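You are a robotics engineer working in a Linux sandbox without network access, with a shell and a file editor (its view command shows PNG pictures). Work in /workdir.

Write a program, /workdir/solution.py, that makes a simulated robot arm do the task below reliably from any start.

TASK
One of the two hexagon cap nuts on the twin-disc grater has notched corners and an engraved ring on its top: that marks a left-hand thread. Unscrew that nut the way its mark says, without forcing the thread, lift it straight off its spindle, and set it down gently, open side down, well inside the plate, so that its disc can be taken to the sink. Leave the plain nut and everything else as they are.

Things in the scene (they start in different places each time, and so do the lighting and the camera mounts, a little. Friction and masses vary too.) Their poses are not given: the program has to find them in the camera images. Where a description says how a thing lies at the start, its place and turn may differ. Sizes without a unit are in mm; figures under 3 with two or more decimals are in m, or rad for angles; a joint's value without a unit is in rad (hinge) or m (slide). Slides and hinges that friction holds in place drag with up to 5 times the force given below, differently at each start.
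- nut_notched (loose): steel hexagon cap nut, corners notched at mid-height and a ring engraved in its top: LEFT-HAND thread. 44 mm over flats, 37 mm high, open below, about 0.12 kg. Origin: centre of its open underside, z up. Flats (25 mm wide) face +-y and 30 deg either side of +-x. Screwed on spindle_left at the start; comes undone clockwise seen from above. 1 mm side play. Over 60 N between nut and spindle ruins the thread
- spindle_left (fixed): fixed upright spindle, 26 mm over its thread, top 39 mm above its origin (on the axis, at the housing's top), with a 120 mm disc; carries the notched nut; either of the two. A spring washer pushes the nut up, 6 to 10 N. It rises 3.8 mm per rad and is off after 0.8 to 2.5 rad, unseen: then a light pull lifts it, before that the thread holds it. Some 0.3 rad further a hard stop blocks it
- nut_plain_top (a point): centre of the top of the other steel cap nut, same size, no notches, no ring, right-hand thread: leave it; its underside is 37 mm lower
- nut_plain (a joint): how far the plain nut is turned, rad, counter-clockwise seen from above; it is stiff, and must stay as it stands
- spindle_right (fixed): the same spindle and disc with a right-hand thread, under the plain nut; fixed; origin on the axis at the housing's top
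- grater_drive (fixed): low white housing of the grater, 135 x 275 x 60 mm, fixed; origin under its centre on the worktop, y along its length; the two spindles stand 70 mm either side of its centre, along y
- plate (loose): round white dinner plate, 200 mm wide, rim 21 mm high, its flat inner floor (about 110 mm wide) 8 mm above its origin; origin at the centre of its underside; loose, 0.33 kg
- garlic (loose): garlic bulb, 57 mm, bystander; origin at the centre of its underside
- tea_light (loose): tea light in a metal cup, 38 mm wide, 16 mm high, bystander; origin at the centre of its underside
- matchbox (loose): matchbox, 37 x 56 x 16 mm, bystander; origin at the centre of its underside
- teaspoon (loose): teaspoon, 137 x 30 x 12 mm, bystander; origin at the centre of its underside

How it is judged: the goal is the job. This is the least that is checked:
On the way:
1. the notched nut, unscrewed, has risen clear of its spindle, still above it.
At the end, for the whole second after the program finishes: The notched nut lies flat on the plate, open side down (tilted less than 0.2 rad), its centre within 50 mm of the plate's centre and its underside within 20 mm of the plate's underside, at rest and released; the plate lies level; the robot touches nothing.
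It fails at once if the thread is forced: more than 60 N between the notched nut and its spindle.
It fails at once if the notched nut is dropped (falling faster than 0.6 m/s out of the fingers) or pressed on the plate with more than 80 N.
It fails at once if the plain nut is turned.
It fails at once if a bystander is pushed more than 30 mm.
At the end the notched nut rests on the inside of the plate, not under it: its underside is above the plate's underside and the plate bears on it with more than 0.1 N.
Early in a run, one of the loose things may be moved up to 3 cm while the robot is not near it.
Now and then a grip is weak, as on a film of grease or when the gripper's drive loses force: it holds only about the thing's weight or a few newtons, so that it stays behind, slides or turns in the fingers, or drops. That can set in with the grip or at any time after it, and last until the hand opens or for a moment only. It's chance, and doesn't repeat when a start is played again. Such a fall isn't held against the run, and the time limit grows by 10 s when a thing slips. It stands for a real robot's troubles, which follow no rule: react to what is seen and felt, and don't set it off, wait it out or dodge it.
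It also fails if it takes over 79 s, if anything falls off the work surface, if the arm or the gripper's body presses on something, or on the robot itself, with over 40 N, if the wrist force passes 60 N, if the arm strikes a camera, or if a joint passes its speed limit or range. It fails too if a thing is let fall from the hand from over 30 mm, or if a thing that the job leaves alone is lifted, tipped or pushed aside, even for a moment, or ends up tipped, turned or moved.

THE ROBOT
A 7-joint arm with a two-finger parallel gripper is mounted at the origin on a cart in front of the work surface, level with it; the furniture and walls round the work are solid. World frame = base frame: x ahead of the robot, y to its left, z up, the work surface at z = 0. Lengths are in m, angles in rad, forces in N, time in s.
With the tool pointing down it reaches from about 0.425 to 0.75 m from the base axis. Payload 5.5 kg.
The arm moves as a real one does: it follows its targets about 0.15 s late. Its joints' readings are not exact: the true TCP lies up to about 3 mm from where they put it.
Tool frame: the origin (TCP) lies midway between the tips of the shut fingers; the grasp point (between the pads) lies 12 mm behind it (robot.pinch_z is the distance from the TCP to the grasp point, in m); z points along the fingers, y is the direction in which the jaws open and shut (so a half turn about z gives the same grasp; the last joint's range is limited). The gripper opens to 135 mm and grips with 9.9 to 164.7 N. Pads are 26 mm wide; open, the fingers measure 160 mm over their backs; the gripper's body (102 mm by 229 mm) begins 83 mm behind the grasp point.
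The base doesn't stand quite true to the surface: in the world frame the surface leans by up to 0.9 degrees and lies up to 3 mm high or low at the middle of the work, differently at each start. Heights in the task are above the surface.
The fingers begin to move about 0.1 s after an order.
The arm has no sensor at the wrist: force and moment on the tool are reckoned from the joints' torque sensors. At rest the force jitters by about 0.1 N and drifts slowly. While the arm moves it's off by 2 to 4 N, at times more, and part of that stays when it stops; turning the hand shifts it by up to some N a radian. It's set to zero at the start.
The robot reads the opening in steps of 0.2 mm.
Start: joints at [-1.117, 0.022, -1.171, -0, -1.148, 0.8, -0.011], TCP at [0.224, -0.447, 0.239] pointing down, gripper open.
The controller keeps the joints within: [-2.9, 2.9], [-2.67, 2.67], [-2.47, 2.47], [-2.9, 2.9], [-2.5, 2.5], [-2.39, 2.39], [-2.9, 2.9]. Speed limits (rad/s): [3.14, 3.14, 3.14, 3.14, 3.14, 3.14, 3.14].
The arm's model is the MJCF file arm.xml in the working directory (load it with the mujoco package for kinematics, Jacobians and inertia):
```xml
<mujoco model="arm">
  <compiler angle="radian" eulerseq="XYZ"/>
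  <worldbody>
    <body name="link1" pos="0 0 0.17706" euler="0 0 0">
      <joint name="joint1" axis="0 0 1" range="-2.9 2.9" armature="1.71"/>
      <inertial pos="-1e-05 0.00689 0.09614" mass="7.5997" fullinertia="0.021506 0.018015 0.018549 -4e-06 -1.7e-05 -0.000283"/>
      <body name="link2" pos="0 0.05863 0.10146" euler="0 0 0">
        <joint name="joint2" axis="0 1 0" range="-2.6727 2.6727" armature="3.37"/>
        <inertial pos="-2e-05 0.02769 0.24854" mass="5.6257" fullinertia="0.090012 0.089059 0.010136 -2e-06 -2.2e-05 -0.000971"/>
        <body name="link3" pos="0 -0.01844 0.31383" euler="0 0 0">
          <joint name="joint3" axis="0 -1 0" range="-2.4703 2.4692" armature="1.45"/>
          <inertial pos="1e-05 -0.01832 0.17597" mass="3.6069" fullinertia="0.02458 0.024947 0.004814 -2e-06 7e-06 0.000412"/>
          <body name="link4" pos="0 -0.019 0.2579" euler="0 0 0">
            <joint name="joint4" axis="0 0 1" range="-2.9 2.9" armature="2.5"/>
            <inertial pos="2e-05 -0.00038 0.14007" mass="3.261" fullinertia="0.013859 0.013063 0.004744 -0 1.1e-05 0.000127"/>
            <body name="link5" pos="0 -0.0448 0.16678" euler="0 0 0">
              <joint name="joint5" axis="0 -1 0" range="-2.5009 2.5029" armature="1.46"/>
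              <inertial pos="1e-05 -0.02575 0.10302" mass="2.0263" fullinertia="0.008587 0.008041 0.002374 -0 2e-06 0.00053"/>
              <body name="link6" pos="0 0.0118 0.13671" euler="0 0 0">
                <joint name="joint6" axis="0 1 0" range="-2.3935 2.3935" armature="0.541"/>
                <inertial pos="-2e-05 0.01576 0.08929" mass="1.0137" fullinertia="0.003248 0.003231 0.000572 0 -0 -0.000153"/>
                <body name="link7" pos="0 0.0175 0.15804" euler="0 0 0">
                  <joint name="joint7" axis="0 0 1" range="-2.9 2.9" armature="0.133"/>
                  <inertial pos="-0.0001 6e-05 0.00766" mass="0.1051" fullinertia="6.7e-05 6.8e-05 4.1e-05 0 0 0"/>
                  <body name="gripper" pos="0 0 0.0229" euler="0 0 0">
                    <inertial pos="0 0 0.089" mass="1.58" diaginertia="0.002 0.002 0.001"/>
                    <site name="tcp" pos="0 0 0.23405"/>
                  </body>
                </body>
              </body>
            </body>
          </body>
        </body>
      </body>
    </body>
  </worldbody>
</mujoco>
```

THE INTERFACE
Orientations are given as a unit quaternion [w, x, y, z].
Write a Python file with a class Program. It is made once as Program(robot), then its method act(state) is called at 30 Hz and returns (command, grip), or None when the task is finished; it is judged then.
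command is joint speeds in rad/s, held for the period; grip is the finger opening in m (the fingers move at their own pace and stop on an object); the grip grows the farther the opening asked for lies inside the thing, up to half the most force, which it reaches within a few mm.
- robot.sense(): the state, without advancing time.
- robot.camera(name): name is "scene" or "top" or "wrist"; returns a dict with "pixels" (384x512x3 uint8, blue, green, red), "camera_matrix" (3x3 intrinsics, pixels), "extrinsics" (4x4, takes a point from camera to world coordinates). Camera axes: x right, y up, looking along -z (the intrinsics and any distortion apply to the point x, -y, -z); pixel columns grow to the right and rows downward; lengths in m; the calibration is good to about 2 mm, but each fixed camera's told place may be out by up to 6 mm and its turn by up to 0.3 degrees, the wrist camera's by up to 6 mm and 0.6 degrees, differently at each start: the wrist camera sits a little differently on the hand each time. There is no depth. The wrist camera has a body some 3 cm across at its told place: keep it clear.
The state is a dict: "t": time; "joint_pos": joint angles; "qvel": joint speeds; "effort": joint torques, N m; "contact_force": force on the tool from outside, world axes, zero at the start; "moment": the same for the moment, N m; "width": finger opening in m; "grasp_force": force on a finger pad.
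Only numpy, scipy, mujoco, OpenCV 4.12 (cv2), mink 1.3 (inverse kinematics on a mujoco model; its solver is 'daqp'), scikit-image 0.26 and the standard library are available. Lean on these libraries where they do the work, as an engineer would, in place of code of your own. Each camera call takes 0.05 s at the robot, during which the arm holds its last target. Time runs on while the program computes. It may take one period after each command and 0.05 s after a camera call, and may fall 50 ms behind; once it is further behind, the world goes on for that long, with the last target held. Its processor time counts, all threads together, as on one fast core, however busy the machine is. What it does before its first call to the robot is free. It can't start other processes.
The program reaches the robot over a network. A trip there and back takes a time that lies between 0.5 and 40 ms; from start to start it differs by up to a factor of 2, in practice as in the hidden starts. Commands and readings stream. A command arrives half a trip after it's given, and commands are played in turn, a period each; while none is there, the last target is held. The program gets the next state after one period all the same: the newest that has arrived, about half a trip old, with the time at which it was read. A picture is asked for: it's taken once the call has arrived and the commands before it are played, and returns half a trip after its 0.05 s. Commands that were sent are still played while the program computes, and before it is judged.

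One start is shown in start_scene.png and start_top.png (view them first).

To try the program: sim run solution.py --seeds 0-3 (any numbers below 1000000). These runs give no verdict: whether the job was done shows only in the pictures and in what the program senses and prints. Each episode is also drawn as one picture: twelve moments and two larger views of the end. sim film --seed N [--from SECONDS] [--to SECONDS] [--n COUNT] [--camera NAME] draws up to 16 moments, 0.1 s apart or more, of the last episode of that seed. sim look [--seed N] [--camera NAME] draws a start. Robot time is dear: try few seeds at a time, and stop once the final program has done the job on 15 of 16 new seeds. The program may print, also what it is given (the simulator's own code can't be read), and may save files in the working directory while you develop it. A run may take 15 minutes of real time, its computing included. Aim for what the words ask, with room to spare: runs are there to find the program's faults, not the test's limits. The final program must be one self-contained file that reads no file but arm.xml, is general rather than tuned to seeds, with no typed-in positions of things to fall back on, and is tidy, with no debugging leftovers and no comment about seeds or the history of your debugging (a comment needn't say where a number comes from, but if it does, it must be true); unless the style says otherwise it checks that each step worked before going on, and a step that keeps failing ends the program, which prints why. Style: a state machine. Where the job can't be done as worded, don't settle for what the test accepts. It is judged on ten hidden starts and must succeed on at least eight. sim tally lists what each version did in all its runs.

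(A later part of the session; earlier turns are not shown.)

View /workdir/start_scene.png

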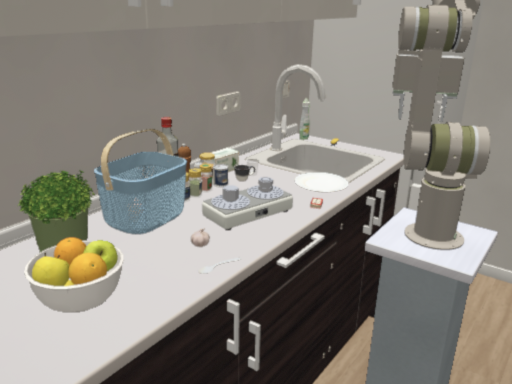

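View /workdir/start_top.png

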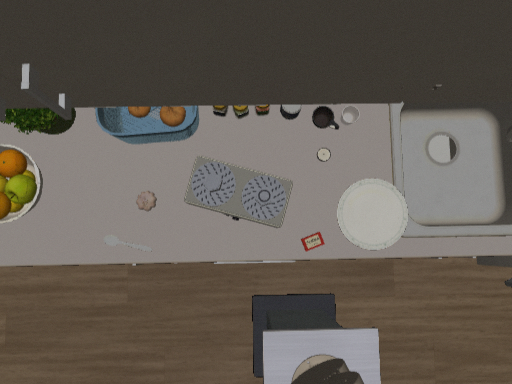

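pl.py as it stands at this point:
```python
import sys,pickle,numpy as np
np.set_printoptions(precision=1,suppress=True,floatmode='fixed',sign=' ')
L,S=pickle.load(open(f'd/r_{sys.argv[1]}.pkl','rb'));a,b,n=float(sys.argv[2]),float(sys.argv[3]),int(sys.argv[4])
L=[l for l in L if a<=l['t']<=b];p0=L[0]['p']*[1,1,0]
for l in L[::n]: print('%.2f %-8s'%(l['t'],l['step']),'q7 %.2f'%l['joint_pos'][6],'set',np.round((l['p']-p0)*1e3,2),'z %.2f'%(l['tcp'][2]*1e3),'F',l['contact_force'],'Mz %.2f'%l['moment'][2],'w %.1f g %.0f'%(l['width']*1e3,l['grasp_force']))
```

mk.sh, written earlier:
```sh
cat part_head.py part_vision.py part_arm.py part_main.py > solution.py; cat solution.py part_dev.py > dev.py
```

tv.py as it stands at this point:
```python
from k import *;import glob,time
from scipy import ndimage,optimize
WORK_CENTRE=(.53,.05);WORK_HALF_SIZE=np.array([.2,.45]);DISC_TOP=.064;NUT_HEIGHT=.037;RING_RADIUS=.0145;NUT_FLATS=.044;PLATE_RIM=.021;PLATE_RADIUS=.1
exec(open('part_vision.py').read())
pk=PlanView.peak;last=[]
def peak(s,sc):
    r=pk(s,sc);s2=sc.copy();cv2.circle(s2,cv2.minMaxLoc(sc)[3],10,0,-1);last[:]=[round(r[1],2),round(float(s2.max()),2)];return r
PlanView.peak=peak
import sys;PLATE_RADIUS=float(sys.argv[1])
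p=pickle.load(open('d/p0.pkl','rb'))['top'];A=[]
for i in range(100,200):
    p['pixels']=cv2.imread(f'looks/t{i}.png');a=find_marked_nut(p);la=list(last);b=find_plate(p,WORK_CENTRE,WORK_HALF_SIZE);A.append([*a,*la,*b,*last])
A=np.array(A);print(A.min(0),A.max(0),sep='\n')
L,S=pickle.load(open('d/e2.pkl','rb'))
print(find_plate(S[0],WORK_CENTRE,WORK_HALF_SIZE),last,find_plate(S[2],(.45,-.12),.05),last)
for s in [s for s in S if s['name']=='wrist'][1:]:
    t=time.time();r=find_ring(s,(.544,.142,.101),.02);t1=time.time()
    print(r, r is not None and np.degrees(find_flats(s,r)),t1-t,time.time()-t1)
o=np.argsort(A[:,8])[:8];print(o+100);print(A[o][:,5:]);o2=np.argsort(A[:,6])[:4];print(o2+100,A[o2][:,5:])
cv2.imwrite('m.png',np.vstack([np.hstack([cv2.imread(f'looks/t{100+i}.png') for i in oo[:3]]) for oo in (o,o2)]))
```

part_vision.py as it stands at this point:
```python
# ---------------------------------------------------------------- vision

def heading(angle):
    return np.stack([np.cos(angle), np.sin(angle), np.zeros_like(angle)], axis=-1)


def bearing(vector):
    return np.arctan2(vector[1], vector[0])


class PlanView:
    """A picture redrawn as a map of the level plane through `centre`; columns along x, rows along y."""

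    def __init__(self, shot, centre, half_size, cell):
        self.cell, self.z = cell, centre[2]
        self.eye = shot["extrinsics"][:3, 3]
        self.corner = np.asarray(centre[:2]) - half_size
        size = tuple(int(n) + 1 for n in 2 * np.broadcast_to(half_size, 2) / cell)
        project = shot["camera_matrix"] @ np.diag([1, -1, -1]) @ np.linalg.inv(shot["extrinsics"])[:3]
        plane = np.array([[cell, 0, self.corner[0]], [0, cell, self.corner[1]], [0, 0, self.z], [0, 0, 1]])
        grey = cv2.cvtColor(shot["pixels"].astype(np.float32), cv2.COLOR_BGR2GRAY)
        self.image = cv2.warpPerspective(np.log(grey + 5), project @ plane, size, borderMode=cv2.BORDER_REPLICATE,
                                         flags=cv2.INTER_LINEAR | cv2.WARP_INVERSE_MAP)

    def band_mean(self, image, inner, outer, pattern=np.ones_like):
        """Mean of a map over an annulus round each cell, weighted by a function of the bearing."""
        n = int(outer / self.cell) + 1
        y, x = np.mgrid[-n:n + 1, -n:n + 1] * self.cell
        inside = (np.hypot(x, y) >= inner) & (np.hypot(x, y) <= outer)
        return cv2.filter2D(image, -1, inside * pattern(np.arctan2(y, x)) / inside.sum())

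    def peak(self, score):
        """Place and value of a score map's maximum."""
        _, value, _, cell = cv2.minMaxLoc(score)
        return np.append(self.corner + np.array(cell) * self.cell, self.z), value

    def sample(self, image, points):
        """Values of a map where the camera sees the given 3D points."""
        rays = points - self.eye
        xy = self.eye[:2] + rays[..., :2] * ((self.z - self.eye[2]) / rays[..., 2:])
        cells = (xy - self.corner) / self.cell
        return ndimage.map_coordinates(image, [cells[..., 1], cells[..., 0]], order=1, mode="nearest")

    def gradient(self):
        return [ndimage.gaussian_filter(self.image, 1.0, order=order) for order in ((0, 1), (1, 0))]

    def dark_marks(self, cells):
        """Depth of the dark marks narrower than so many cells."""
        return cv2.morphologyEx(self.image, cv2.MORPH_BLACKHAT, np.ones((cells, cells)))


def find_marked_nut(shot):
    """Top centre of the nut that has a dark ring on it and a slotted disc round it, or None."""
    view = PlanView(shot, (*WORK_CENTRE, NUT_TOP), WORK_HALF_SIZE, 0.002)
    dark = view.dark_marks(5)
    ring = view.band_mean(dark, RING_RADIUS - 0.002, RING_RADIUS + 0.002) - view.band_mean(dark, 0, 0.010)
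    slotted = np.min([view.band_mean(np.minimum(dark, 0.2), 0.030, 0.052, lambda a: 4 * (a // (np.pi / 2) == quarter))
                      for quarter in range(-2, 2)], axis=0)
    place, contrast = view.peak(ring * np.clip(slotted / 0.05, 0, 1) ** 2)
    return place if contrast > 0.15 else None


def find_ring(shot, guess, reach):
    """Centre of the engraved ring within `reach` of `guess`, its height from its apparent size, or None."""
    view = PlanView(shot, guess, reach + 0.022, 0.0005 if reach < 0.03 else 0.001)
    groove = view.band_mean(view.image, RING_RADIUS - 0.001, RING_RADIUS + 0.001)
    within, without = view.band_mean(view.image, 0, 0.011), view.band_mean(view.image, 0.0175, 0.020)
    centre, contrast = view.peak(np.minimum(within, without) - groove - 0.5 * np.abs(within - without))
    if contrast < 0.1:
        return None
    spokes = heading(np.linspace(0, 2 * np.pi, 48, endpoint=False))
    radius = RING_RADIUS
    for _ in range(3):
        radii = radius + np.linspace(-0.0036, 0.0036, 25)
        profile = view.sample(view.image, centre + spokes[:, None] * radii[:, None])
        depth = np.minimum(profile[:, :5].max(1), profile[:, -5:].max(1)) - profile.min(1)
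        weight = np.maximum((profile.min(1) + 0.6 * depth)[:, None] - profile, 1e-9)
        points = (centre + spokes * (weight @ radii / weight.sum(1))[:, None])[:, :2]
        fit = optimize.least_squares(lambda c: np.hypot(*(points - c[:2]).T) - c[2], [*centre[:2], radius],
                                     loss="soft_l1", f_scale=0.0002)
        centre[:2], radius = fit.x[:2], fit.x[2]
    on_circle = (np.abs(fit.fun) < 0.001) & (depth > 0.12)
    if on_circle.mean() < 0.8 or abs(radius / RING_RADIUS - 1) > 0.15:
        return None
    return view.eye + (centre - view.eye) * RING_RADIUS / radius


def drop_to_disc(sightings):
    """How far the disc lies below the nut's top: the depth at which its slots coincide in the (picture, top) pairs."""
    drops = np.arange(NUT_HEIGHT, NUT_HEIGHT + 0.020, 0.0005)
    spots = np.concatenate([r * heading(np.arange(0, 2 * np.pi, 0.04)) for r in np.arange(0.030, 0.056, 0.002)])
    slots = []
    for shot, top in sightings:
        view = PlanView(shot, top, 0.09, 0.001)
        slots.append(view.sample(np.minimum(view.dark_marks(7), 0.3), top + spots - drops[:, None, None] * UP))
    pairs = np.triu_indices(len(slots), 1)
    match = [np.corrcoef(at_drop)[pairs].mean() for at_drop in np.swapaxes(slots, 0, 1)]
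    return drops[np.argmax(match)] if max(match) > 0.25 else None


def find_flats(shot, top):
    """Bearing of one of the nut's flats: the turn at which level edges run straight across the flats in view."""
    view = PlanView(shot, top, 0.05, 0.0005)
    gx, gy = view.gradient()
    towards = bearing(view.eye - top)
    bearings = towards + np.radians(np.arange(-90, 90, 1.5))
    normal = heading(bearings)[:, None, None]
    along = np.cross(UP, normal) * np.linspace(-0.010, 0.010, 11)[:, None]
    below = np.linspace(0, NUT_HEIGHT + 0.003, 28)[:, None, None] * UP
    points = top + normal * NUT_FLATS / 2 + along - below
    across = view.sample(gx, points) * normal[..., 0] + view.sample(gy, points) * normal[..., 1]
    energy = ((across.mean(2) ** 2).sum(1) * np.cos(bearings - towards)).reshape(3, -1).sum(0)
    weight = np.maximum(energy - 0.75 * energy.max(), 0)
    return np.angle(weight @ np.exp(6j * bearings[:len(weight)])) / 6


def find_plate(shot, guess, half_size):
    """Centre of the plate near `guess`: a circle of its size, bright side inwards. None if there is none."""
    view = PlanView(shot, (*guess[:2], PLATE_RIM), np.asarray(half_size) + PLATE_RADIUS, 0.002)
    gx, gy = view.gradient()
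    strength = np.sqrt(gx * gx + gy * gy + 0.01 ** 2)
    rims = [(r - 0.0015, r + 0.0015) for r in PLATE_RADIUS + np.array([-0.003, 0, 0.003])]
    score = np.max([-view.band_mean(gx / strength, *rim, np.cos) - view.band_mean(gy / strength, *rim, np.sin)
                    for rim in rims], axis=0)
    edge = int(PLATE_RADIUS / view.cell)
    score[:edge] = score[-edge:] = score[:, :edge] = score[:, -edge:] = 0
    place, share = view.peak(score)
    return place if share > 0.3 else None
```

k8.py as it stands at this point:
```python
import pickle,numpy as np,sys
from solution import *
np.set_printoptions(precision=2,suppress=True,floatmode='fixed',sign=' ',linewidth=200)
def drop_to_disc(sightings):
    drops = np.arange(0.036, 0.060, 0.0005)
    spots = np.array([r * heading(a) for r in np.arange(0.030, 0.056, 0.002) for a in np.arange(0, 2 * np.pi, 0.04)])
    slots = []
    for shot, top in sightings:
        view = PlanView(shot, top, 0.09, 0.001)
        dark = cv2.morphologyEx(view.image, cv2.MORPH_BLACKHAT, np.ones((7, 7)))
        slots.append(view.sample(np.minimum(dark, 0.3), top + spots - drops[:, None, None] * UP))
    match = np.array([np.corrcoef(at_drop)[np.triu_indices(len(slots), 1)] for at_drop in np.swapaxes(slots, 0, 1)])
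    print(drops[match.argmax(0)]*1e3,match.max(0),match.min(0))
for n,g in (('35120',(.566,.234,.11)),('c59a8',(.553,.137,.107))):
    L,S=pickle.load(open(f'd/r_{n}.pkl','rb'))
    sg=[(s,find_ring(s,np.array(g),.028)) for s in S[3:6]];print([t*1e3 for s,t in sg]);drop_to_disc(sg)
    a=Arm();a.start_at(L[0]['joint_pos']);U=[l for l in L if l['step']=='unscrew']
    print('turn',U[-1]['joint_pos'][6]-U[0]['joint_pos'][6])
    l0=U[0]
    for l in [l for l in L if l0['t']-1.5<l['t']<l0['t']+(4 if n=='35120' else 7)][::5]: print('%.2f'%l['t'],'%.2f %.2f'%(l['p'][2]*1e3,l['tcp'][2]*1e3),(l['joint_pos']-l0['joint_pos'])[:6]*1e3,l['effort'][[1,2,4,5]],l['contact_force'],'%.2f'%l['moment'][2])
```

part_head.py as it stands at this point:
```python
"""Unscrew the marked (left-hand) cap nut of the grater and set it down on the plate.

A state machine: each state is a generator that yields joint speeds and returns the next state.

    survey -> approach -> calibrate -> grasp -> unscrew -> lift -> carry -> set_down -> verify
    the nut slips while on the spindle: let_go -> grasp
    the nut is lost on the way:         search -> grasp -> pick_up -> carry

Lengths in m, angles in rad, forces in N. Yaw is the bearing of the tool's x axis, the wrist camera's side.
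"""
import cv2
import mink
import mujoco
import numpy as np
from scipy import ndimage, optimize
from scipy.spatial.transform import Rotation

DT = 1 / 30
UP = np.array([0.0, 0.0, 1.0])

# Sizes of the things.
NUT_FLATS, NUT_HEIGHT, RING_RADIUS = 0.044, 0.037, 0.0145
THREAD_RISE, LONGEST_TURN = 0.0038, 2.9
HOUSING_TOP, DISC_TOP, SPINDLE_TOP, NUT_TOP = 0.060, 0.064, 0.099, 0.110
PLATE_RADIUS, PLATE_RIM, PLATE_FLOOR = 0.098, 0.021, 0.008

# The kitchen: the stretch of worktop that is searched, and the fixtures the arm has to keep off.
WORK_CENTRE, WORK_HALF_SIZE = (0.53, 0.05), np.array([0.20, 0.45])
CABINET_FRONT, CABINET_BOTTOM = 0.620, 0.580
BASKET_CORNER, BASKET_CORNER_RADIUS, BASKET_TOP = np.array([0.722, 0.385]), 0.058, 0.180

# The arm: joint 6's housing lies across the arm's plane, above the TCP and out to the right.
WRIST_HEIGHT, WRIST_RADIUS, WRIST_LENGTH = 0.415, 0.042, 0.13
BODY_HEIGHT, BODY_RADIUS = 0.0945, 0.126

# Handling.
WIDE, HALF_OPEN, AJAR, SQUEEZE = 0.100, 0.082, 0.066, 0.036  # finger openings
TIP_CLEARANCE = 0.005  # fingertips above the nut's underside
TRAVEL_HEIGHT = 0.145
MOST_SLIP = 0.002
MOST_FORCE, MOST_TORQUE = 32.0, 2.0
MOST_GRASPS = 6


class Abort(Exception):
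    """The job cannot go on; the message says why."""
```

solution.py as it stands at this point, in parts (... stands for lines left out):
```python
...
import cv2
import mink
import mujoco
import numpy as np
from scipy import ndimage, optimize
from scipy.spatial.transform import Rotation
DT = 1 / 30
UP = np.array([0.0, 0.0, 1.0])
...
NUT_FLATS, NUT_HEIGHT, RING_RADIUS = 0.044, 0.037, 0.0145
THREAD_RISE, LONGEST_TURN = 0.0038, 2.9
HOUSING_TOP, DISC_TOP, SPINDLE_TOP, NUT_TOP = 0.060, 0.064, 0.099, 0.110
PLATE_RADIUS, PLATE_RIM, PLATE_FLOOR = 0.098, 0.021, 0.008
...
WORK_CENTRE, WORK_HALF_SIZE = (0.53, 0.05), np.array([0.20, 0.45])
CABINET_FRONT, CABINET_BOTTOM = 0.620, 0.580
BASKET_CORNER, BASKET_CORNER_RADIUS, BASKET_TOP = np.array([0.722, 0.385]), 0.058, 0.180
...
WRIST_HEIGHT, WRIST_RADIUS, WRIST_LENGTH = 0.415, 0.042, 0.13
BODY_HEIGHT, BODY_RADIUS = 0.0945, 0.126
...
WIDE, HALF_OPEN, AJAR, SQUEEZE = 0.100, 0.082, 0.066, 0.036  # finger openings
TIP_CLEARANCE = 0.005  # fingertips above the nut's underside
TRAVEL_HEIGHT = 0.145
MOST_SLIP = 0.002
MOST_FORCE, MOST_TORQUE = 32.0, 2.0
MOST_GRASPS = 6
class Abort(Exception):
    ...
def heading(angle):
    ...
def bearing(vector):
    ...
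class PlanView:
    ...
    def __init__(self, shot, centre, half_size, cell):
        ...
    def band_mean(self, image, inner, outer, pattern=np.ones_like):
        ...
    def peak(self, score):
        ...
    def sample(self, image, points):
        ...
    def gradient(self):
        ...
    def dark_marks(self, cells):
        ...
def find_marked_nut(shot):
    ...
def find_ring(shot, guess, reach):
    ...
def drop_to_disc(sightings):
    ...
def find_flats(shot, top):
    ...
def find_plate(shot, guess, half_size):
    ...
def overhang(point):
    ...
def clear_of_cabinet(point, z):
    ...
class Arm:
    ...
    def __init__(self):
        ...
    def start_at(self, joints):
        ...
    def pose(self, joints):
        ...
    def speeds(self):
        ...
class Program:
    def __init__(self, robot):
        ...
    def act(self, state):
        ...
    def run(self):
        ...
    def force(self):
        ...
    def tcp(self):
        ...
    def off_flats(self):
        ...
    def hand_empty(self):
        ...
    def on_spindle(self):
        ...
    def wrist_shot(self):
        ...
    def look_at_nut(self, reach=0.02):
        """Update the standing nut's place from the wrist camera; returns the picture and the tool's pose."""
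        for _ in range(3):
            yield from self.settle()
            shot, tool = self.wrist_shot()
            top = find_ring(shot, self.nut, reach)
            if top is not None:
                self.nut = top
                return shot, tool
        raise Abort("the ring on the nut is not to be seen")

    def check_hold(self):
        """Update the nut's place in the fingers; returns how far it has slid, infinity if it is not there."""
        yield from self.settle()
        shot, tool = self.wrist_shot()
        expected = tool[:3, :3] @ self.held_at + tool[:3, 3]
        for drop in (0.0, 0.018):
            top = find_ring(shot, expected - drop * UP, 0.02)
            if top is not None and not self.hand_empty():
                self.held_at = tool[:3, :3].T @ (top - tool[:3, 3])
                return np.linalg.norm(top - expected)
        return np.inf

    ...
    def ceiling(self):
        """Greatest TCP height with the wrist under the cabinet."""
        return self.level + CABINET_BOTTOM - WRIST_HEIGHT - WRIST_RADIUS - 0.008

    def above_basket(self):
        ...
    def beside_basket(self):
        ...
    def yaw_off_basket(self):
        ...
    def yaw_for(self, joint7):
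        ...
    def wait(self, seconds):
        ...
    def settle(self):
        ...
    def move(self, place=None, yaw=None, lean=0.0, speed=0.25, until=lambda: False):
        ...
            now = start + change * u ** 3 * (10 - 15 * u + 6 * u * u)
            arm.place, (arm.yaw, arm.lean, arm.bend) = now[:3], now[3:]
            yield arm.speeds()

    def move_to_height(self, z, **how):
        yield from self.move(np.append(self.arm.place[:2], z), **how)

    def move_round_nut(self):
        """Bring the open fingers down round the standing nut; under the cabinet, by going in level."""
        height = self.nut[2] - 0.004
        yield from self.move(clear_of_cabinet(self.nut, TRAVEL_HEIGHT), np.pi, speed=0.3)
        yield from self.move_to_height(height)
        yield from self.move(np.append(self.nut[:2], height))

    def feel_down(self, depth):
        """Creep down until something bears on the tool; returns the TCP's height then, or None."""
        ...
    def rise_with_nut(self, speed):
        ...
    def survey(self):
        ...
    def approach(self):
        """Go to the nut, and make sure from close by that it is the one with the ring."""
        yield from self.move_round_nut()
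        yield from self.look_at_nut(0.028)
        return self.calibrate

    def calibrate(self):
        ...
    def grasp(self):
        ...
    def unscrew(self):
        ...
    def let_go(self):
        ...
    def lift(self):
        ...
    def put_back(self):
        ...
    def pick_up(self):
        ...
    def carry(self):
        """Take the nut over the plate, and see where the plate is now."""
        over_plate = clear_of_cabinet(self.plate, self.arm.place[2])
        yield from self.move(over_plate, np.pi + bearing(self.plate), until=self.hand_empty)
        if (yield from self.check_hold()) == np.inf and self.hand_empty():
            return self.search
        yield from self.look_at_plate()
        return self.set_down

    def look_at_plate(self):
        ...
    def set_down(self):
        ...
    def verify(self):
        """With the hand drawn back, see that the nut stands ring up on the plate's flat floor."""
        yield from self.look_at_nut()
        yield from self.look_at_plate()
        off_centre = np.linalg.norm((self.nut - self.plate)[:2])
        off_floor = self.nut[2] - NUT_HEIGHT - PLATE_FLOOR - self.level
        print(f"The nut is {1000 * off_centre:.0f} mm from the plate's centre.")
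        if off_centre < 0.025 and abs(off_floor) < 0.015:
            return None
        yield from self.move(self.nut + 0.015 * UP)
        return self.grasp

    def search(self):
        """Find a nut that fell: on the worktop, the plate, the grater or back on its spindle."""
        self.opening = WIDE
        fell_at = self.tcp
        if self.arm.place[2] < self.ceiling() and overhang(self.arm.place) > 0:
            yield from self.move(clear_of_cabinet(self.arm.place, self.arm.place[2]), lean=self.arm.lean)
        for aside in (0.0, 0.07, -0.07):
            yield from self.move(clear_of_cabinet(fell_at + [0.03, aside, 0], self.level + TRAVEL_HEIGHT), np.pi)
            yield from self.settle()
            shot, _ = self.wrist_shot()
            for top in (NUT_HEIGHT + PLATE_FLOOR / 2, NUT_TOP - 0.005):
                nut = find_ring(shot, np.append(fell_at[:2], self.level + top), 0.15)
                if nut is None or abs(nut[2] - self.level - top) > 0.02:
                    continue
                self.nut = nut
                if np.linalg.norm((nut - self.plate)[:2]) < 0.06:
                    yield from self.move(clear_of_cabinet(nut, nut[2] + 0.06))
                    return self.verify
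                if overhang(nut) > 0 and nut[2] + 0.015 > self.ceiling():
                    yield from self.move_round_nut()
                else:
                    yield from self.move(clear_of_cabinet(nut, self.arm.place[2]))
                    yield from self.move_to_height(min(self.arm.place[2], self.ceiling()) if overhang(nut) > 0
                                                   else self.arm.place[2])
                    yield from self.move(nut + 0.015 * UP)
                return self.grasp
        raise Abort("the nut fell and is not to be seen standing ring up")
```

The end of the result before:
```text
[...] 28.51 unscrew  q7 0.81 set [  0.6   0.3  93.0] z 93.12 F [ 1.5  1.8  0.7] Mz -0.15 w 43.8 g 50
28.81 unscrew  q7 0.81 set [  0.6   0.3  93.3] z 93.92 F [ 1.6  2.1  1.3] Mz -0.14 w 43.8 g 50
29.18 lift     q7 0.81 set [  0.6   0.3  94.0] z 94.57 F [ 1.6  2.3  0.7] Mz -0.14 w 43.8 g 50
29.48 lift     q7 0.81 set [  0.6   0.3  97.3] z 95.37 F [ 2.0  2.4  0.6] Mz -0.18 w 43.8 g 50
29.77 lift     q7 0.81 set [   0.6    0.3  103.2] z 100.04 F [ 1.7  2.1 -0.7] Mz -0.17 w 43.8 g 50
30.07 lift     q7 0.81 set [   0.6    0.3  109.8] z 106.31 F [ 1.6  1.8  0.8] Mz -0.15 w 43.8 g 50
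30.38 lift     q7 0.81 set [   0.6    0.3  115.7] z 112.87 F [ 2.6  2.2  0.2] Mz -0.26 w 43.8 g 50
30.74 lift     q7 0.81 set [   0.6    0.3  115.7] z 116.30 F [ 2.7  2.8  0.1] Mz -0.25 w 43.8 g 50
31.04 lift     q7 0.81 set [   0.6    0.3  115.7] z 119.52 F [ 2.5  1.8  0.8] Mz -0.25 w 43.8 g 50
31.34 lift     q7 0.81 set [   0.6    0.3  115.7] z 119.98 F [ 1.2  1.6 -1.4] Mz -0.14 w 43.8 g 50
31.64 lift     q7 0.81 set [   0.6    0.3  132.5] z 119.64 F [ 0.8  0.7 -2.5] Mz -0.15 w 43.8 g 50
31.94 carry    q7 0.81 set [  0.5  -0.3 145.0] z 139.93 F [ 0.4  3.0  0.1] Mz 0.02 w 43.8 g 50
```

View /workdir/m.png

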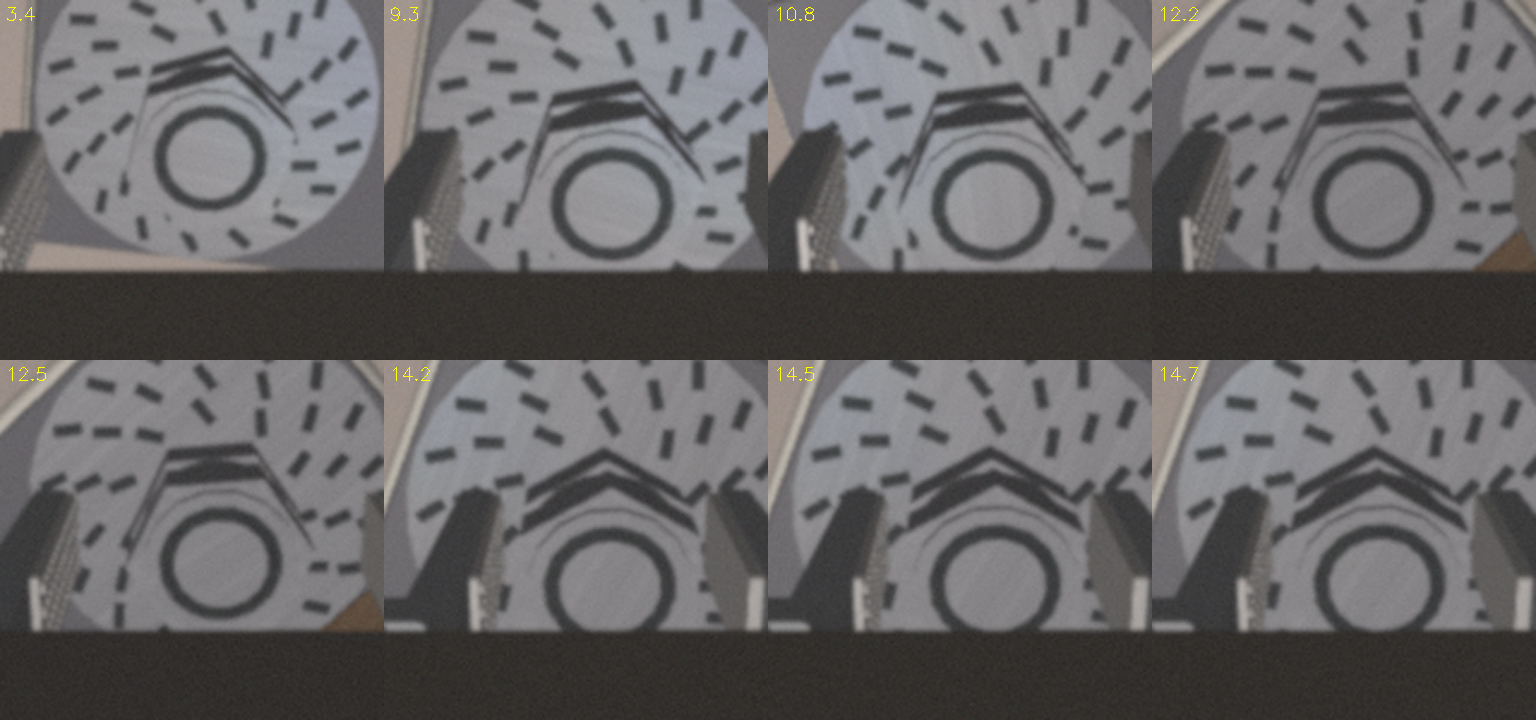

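```bash
cd /workdir; python - <<'E'
s=open('part_vision.py').read()
a=s.index("def find_ring");b=s.index("def drop_to_disc")
s=s[:a]+'''def find_ring(shot, guess, reach):
    """Centre of the engraved ring within `reach` of `guess`, its height from its apparent size, or None.

    The gripper's body may hide the part of the ring that is farthest from the camera.
    """
    view = PlanView(shot, guess, reach + 0.022, 0.0005 if reach < 0.03 else 0.001)
    towards = bearing(view.eye - guess)

    def near_side(angle):
        return 1.5 * (np.cos(angle - towards) > -0.5)

    groove, within, without = (view.band_mean(view.image, inner, outer, near_side) for inner, outer in
                               ((RING_RADIUS - 0.001, RING_RADIUS + 0.001), (0.004, 0.011), (0.018, 0.020)))
    centre, contrast = view.peak(np.minimum(within, without) - groove - 0.5 * np.abs(within - without))
    if contrast < 0.1:
        return None
    spokes = heading(np.linspace(0, 2 * np.pi, 60, endpoint=False))
    radius = RING_RADIUS
    for _ in range(3):
        radii = radius + np.linspace(-0.0036, 0.0036, 25)
        profile = view.sample(view.image, centre + spokes[:, None] * radii[:, None])
        depth = np.minimum(profile[:, :5].max(1), profile[:, -5:].max(1)) - profile.min(1)
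        seen = depth > max(0.1, 0.7 * np.percentile(depth, 75))
        if seen.mean() < 0.5:
            return None
        weight = np.maximum((profile.min(1) + 0.6 * depth)[:, None] - profile, 0)[seen]
        points = (centre + spokes[seen] * (weight @ radii / weight.sum(1))[:, None])[:, :2]
        fit = optimize.least_squares(lambda c: np.hypot(*(points - c[:2]).T) - c[2], [*centre[:2], radius],
                                     loss="soft_l1", f_scale=0.0002)
        centre[:2], radius = fit.x[:2], fit.x[2]
    if np.percentile(np.abs(fit.fun), 90) > 0.001 or abs(radius / RING_RADIUS - 1) > 0.15:
        return None
    return view.eye + (centre - view.eye) * RING_RADIUS / radius


'''+s[b:]
open('part_vision.py','w').write(s)
E
sed -i 's/0.044, 0.037, 0.0145/0.044, 0.037, 0.0149/' part_head.py; sh mk.sh
cat > k10.py <<'E'
import pickle,numpy as np,sys,mujoco
import solution as so
from solution import *
np.set_printoptions(precision=1,suppress=True,floatmode='fixed',sign=' ',linewidth=200)
a=Arm();m=a.reading.model
pk=PlanView.peak;last=[0]
def peak(s,sc):
    r=pk(s,sc);last[0]=round(r[1],2);return r
PlanView.peak=peak
for n in sys.argv[1:]:
    L,S=pickle.load(open(f'd/r_{n}.pkl','rb'));cl=[]
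    for l in L:
        a.pose(l['joint_pos']);d=a.reading.data;c=d.xanchor[5];ax=d.xaxis[5];b=heading(l['joint_pos'][0])
        e=c-ax*(.13-.0175); 
        dx=(.62-e[0])/b[0];dz=.58-e[2]
        cl.append(np.hypot(max(dx,0),max(dz,0))-.042)
    i=np.argmin(cl);print(n,'clear %.1f at %.1f %s'%(cl[i]*1e3,L[i]['t'],L[i]['step']))
    mount=np.linalg.inv(a.pose(L[0]['joint_pos']))@S[1]['extrinsics']
    for s in S[2:]:
        T=s['extrinsics']@np.linalg.inv(mount);l=min(L,key=lambda l:abs(l['t']-s['t']))
        g=T[:3,3]-T[:3,2]*(.03 if l['step'] not in('approach','calibrate','verify') else .015 if s is not S[-1] and s is not S[-2] else -.04)
        r=find_ring(s,g,.025);c=last[0]
        ex=''
        if T[1,3]<-.02: pl=find_plate(s,T[:3,3],.07);ex=last[0]
        print('  %.1f'%s['t'],l['step'],None if r is None else T[:3,:3].T@(r-T[:3,3])*1e3,c,ex)
E
python k10.py fbb8a dc1f7 c8a27 4e7af
```

```text
fbb8a clear 104.0 at 2.7 approach
  3.4 calibrate None 0.4 
  9.3 calibrate [-2.1  0.1 -9.3] 0.67 
  10.8 calibrate [-2.5 -0.8 -8.9] 0.68 
  12.2 grasp None 0.48 
  12.5 grasp [-2.2 -1.8 -8.6] 0.48 
  14.2 grasp [ -1.7  -1.3 -23.2] 0.68 
  14.5 grasp [ -1.5  -0.9 -22.3] 0.67 
  14.7 grasp [ -1.5  -0.8 -22.1] 0.67 
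dc1f7 clear 3.9 at 25.7 lift
  4.2 calibrate [-6.0 10.7  5.9] 0.44 
  10.7 calibrate [ -1.9  -0.2 -11.3] 0.64 
  12.1 calibrate [  0.5   5.3 -11.1] 0.69 
  13.5 grasp [ -3.8   9.7 -10.8] 0.5 
  13.8 grasp [ -3.8   9.7 -10.8] 0.5 
  16.0 grasp [ -5.3   3.9 -28.8] 0.69 
  17.3 unscrew [ -5.7   3.9 -24.6] 0.66 
  23.4 lift [ -5.7   3.9 -24.7] 0.66 
  25.3 lift [ -5.7   3.9 -24.7] 0.65 
  28.5 set_down [ -5.7   3.9 -24.8] 0.65 0.74
  28.5 set_down [ -5.7   3.9 -24.8] 0.65 0.74
  29.7 set_down [ -5.7   3.9 -24.7] 0.65 0.74
  35.3 verify [-8.9  4.1 54.1] 0.5 0.76
  35.3 verify [-8.5  4.2 54.6] 0.5 0.75
c8a27 clear 3.3 at 30.9 lift
  4.7 calibrate None 0.4 
  9.6 calibrate [ -1.9   1.6 -11.4] 0.66 
  11.0 calibrate [ -4.9   7.2 -10.1] 0.6 
  12.5 grasp None 0.46 
  12.7 grasp None 0.47 
  14.1 grasp None 0.44 
  15.4 unscrew None 0.43 
  21.0 unscrew None 0.44 
  22.0 grasp [ -8.2   1.8 -10.6] 0.49 
  24.4 grasp [ -8.2   1.7 -25.7] 0.61 
  25.7 unscrew [ -7.7   1.8 -20.5] 0.56 
  28.9 lift [ -7.7   1.8 -20.5] 0.56 
  30.6 lift [ -7.6   1.8 -20.6] 0.56 
  34.2 set_down [ -7.7   1.8 -20.5] 0.57 0.75
  34.2 set_down [ -7.7   1.8 -20.6] 0.58 0.74
  35.5 set_down [ -7.6   1.8 -20.7] 0.59 0.67
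  39.6 verify [-9.4  2.0 48.7] 0.55 0.72
  39.6 verify [-9.3  2.0 49.7] 0.55 0.73
4e7af clear 40.8 at 2.8 approach
  3.4 calibrate None 0.4 
  10.0 calibrate [ -2.7  -0.4 -11.5] 0.69 
  11.4 calibrate [ -3.8   6.2 -11.6] 0.75 
  12.9 grasp [-11.5   7.3 -11.1] 0.55 
  13.2 grasp [-11.5   7.3 -11.1] 0.56 
  14.8 grasp [ -8.9   0.1 -28.9] 0.78 
  16.1 unscrew [ -8.2   0.8 -24.6] 0.76 
  22.7 lift [ -8.1   0.8 -24.7] 0.75 
  24.5 lift [ -8.1   0.8 -24.8] 0.74 
  26.8 set_down [ -8.1   0.9 -24.6] 0.71 0.73
  26.8 set_down [ -8.1   0.9 -24.6] 0.71 0.73
  28.1 set_down [ -8.0   0.8 -24.8] 0.73 0.71
  33.4 verify [-11.1   0.4  52.3] 0.61 0.79
  33.4 verify [-10.8   0.3  53.1] 0.59 0.8
```

```bash
cd /workdir; python - <<'E'
s=open('part_vision.py').read()
s=s.replace('''    for _ in range(3):
        radii = radius + np.linspace(-0.0036, 0.0036, 25)''','''    for window in (0.006, 0.0045, 0.0036, 0.0036):
        radii = radius + np.linspace(-window, window, 25)''')
open('part_vision.py','w').write(s)
s=open('part_main.py').read()
s=s.replace("WRIST_RADIUS - 0.008","WRIST_RADIUS - 0.010")
open('part_main.py','w').write(s)
E
sh mk.sh; python k10.py fbb8a c8a27 4e7af | grep -c None;python k10.py fbb8a c8a27 | head -20; sim run dev.py --seeds 102,3,4,5,6,7 | grep -v drawn
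```

```text
0
fbb8a clear 104.0 at 2.7 approach
  3.4 calibrate [ 3.1 -4.1 11.1] 0.4 
  9.3 calibrate [-2.1  0.1 -9.3] 0.67 
  10.8 calibrate [-2.5 -0.8 -8.9] 0.68 
  12.2 grasp [-2.2 -1.8 -8.6] 0.48 
  12.5 grasp [-2.2 -1.8 -8.6] 0.48 
  14.2 grasp [ -1.7  -1.3 -23.2] 0.68 
  14.5 grasp [ -1.5  -0.9 -22.3] 0.67 
  14.7 grasp [ -1.5  -0.8 -22.1] 0.67 
c8a27 clear 3.3 at 30.9 lift
  4.7 calibrate [-8.9  8.4  6.1] 0.4 
  9.6 calibrate [ -1.9   1.6 -11.4] 0.66 
  11.0 calibrate [ -4.9   7.2 -10.1] 0.6 
  12.5 grasp [-11.5   7.0  -9.9] 0.46 
  12.7 grasp [-11.5   7.0  -9.9] 0.47 
  14.1 grasp [-8.0  2.3 -8.8] 0.44 
  15.4 unscrew [-7.8  1.9 -8.6] 0.43 
  21.0 unscrew [-7.7  1.9 -8.7] 0.44 
  22.0 grasp [ -8.2   1.8 -10.6] 0.49 
  24.4 grasp [ -8.2   1.7 -25.7] 0.61 
seed 102: ran (38.76 s, 0.18 s of it while the program computed)
  peaks (forces smoothed over 0.04 s; joint_speed as a share of its limit): {'wrist_N': 15.67, 'joint_speed': 0.6}
  printed:
    log 51588
      0.0 s  survey
      0.0 s  approach
      3.4 s  calibrate
     12.2 s  grasp
     15.5 s  unscrew
     18.5 s  let_go
     19.1 s  grasp
     22.1 s  unscrew
     26.9 s  lift
     29.3 s  carry
     31.0 s  set_down
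     36.9 s  verify
    The nut is 5 mm from the plate's centre.
    Done: the notched nut stands on the plate.
    level -0.0023 cam [-1.6 -0.9 14.8] held [ -0.1  -0.  -31.1]
seed 3: ran (34.49 s, 0.34 s of it while the program computed)
  peaks (forces smoothed over 0.04 s; joint_speed as a share of its limit): {'wrist_N': 15.52, 'joint_speed': 0.6}
  printed:
    log 80633
      0.0 s  survey
      0.0 s  approach
      4.4 s  calibrate
     12.8 s  grasp
     16.1 s  unscrew
     21.8 s  lift
     24.4 s  carry
     26.7 s  set_down
     32.7 s  verify
    The nut is 4 mm from the plate's centre.
    Done: the notched nut stands on the plate.
    level -0.0031 cam [-3.7 -0.4  5.9] held [ -0.    0.5 -33.2]
seed 4: ran (33.35 s, 0.25 s of it while the program computed)
  peaks (forces smoothed over 0.04 s; joint_speed as a share of its limit): {'wrist_N': 13.66, 'joint_speed': 0.6}
  printed:
    log 70ae8
      0.0 s  survey
      0.0 s  approach
      4.0 s  calibrate
     11.5 s  grasp
     14.9 s  unscrew
     21.8 s  lift
     24.2 s  carry
     26.2 s  set_down
     31.6 s  verify
    The nut is 2 mm from the plate's centre.
    Done: the notched nut stands on the plate.
    level 0.0021 cam [-3.  -0.  13.5] held [  0.7  -0.2 -32.4]
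seed 5: ran (33.44 s, 0.2 s of it while the program computed)
  peaks (forces smoothed over 0.04 s; joint_speed as a share of its limit): {'wrist_N': 18.49, 'joint_speed': 0.62}
  printed:
    log 18b6e
      0.0 s  survey
      0.0 s  approach
      3.8 s  calibrate
     13.4 s  grasp
     16.7 s  unscrew
     21.2 s  lift
     23.9 s  carry
     25.6 s  set_down
     31.6 s  verify
    The nut is 1 mm from the plate's centre.
    Done: the notched nut stands on the plate.
    level -0.0023 cam [ 0.4  1.4 11.6] held [ -0.6  -0.  -31.6]
seed 6: ran (36.48 s, 0.14 s of it while the program computed)
  peaks (forces smoothed over 0.04 s; joint_speed as a share of its limit): {'wrist_N': 18.23, 'joint_speed': 0.6}
  printed:
    log 49869
      0.0 s  survey
      0.0 s  approach
      4.1 s  calibrate
     12.6 s  grasp
     15.7 s  unscrew
     24.5 s  lift
     27.2 s  carry
     29.0 s  set_down
     34.8 s  verify
    The nut is 9 mm from the plate's centre.
    Done: the notched nut stands on the plate.
    level 0.0015 cam [-4.2  1.7  4.1] held [  0.4  -0.2 -32.5]
seed 7: ran (34.23 s, 0.35 s of it while the program computed)
  peaks (forces smoothed over 0.04 s; joint_speed as a share of its limit): {'wrist_N': 18.73, 'joint_speed': 0.62}
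  printed:
    log 9bc09
      0.0 s  survey
      0.0 s  approach
      3.6 s  calibrate
     12.5 s  grasp
     15.6 s  unscrew
     22.5 s  lift
     25.1 s  carry
     26.6 s  set_down
     32.5 s  verify
    The nut is 2 mm from the plate's centre.
    Done: the notched nut stands on the plate.
    level -0.0003 cam [-4.2 -1.8  6.6] held [ -0.2   0.1 -32.4]
6 run
```

```bash
cd /workdir; sed -i 's/0.044, 0.037, 0.0149/0.044, 0.037, 0.0142/' part_head.py; python pl.py 51588 15 23 8
python - <<'E'
s=open('part_main.py').read()
a=s.index("    def search(self):")
s=s[:a]+'''    def search(self):
        """Find a nut that fell: on the worktop, the plate, the grater or back on its spindle."""
        self.opening = WIDE
        fell_at = self.tcp
        for aside in (0.0, 0.07, -0.07):
            yield from self.move(clear_of_cabinet(fell_at + [0.03, aside, 0], self.level + TRAVEL_HEIGHT), np.pi)
            yield from self.settle()
            shot, _ = self.wrist_shot()
            for top in self.level + np.array([NUT_HEIGHT + PLATE_FLOOR / 2, NUT_TOP]):
                nut = find_ring(shot, np.append(fell_at[:2], top), 0.15)
                if nut is not None and abs(nut[2] - top) < 0.02:
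                    self.nut = nut
                    yield from self.move_over_nut(min(nut[2] + 0.025, self.ceiling()))
                    return self.verify if np.linalg.norm((nut - self.plate)[:2]) < 0.06 else self.grasp
        raise Abort("the nut fell and is not to be seen standing ring up")
'''
s=s.replace('''    def move_round_nut(self):
        """Bring the open fingers down round the standing nut; under the cabinet, by going in level."""
        height = self.nut[2] - 0.004
''','''    def move_over_nut(self, height):
        """Bring the open hand to this height on the nut's axis; under the cabinet, by going in level."""
''').replace("yield from self.move_round_nut()","yield from self.move_over_nut(NUT_TOP - 0.004)")
s=s.replace('''        if off_centre < 0.025 and abs(off_floor) < 0.015:
            return None
        yield from self.move(self.nut + 0.015 * UP)
        return self.grasp
''','''        return None if off_centre < 0.025 and abs(off_floor) < 0.015 else self.grasp
''')
s=s.replace('''        if (yield from self.check_hold()) == np.inf and self.hand_empty():
            return self.search
''','''        yield from self.settle()
        if self.hand_empty():
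            return self.search
''')
open('part_main.py','w').write(s)
E
sh mk.sh
cat > part_test.py <<'E'
_Q = Program
class Program(_Q):
    done = False
    def carry(s):
        if s.done: return (yield from super().carry())
        s.done = True
        print(s.spindle, s.plate)
        if s.spindle[1] > 0.2:   # on the plate, off centre
            yield from s.move(clear_of_cabinet(s.plate, s.arm.place[2]), np.pi); yield from s.settle(); yield from s.look_at_plate()
            spot = s.plate + [0, .033, 0]; z = .008
        else:                    # on the worktop
            spot = np.array([s.spindle[0]+SPOT[0], s.spindle[1]+SPOT[1], 0]); z = 0
            yield from s.move(np.append(spot[:2], s.arm.place[2]), np.pi*1.5)
        yield from s.move(np.append(spot[:2], s.level + z + .016))
        yield from s.feel_down(.025); s.opening = AJAR; yield from s.wait(.5)
        yield from s.move_to_height(.12)
        yield from s.move(clear_of_cabinet(s.arm.place + [0, -.05, 0], .145))
        return s.search
SPOT = (-.13, 0)
E
cat dev.py part_test.py > test.py; sim run test.py --seeds 196,3 | grep -v drawn
```

```text
15.03 grasp    q7 -1.47 set [  0.0   0.0  79.0] z 79.65 F [ 0.5  0.9 -0.4] Mz 0.00 w 45.7 g 0
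15.29 grasp    q7 -1.47 set [  0.0   0.0  79.0] z 79.61 F [ 1.4  0.8  0.1] Mz 0.02 w 43.7 g 62
15.62 unscrew  q7 -1.47 set [  0.0   0.0  79.1] z 79.30 F [ 1.4  1.0  0.6] Mz 0.03 w 44.0 g 11
15.89 unscrew  q7 -1.47 set [  0.0   0.0  79.6] z 79.36 F [ 0.4  0.5 -0.7] Mz 0.01 w 44.0 g 11
16.16 unscrew  q7 -1.47 set [  0.0   0.0  80.0] z 79.75 F [ 1.9  1.3 -1.2] Mz -0.00 w 44.0 g 11
16.43 unscrew  q7 -1.47 set [  0.0   0.0  80.5] z 80.15 F [ 1.9  1.2 -1.3] Mz 0.01 w 44.0 g 11
16.69 unscrew  q7 -1.47 set [  0.0   0.0  80.9] z 80.54 F [ 2.5  1.3 -1.3] Mz 0.02 w 44.0 g 11
16.96 unscrew  q7 -1.47 set [  0.0   0.0  81.4] z 80.93 F [ 3.0  1.1 -1.4] Mz 0.02 w 44.0 g 11
17.23 unscrew  q7 -1.47 set [  0.0   0.0  81.8] z 81.31 F [ 3.2  1.3 -1.3] Mz 0.01 w 44.0 g 11
17.49 unscrew  q7 -1.47 set [  0.0   0.0  82.3] z 81.85 F [ 2.6  1.3 -1.4] Mz -0.01 w 44.0 g 11
17.76 unscrew  q7 -1.47 set [  0.0   0.0  82.7] z 82.84 F [ 0.8  0.7 -1.8] Mz 0.00 w 44.0 g 11
18.02 unscrew  q7 -1.47 set [  0.0   0.0  83.2] z 83.31 F [-0.5  0.0 -1.5] Mz -0.02 w 44.0 g 11
18.29 unscrew  q7 -1.47 set [  0.0   0.0  83.7] z 83.79 F [-0.6 -0.1 -1.6] Mz -0.03 w 44.0 g 11
18.63 let_go   q7 -1.47 set [  0.0   0.0  83.7] z 84.31 F [ 1.2  0.3  0.4] Mz -0.01 w 44.0 g 11
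18.90 let_go   q7 -1.47 set [  0.0   0.0  83.7] z 84.28 F [ 0.2  0.5  0.6] Mz 0.01 w 64.3 g 0
19.17 grasp    q7 -1.47 set [  0.0   0.0  83.7] z 84.27 F [ 0.7  0.6  1.1] Mz 0.00 w 66.0 g 0
19.50 grasp    q7 -1.47 set [  0.0   0.0  83.7] z 84.17 F [ 0.5  0.4  0.8] Mz 0.02 w 66.0 g 0
19.77 grasp    q7 -1.47 set [  0.4   0.1  83.7] z 84.17 F [ 0.5  0.3  0.8] Mz -0.00 w 66.0 g 0
20.03 grasp    q7 -1.47 set [  0.4   0.1  69.6] z 84.40 F [ 0.2 -0.5  0.3] Mz 0.03 w 60.1 g 0
20.30 grasp    q7 -1.47 set [  0.4   0.1  69.4] z 72.20 F [ 0.5  0.1  0.1] Mz 0.00 w 58.0 g 0
20.57 grasp    q7 -1.47 set [  0.4   0.1  76.4] z 71.31 F [-1.2  0.4  0.5] Mz -0.02 w 58.0 g 0
20.83 grasp    q7 -1.47 set [  0.4   0.1  76.5] z 75.72 F [-0.7  1.3 -0.0] Mz -0.01 w 58.0 g 0
21.17 grasp    q7 -1.47 set [  0.4   0.2  79.4] z 77.86 F [-0.6  2.3  0.7] Mz 0.02 w 58.0 g 0
21.43 grasp    q7 -1.47 set [  0.4   0.2  79.4] z 79.19 F [-0.5  2.0  0.6] Mz 0.03 w 58.0 g 0
21.70 grasp    q7 -1.47 set [  0.4   0.2  79.4] z 79.22 F [-2.6  1.3  2.0] Mz 0.02 w 44.1 g 1
21.97 grasp    q7 -1.47 set [  0.4   0.2  79.4] z 79.21 F [-0.6  2.8  1.2] Mz 0.04 w 43.7 g 82
22.30 unscrew  q7 -1.47 set [  0.4   0.2  79.6] z 79.26 F [-1.0  2.1 -0.6] Mz 0.03 w 44.0 g 6
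22.57 unscrew  q7 -1.47 set [  0.4   0.2  80.1] z 80.13 F [-0.9  2.6 -0.2] Mz 0.03 w 44.0 g 6
22.83 unscrew  q7 -1.47 set [  0.4   0.2  80.5] z 80.56 F [ 1.6  0.8 -5.0] Mz 0.03 w 43.7 g 82
seed 196: ran (56.96 s, 0.2 s of it while the program computed)
  peaks (forces smoothed over 0.04 s; joint_speed as a share of its limit): {'wrist_N': 22.03, 'joint_speed': 0.64}
  printed:
    log 58bd8
      0.0 s  survey
      0.0 s  approach
      4.2 s  calibrate
     13.4 s  grasp
     17.2 s  unscrew
     23.4 s  lift
     26.7 s  carry
    [0.61439284 0.17264773 0.11979852] [ 0.48  -0.134  0.021]
     34.5 s  search
     37.9 s  grasp
     44.3 s  pick_up
     46.6 s  carry
     48.6 s  set_down
     55.1 s  verify
    The nut is 5 mm from the plate's centre.
    Done: the notched nut stands on the plate.
    level -0.0002 cam [-0.9  3.4 -0.8] held [ -0.8  -0.2 -32.4]
seed 3: ran (53.78 s, 0.13 s of it while the program computed)
  peaks (forces smoothed over 0.04 s; joint_speed as a share of its limit): {'wrist_N': 15.77, 'joint_speed': 0.62}
  printed:
    log 7a742
      0.0 s  survey
      0.0 s  approach
      4.3 s  calibrate
     12.6 s  grasp
     15.8 s  unscrew
     21.8 s  lift
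     24.5 s  carry
    [0.50895672 0.35215523 0.11588193] [ 0.506 -0.152  0.021]
     33.0 s  search
     35.6 s  verify
    The nut is 30 mm from the plate's centre.
     35.8 s  grasp
     41.8 s  pick_up
     44.1 s  carry
     45.7 s  set_down
     52.0 s  verify
    The nut is 5 mm from the plate's centre.
    Done: the notched nut stands on the plate.
    level -0.0031 cam [ 0.6 -1.  -4.7] held [ -0.6   0.5 -33.2]
2 run
```

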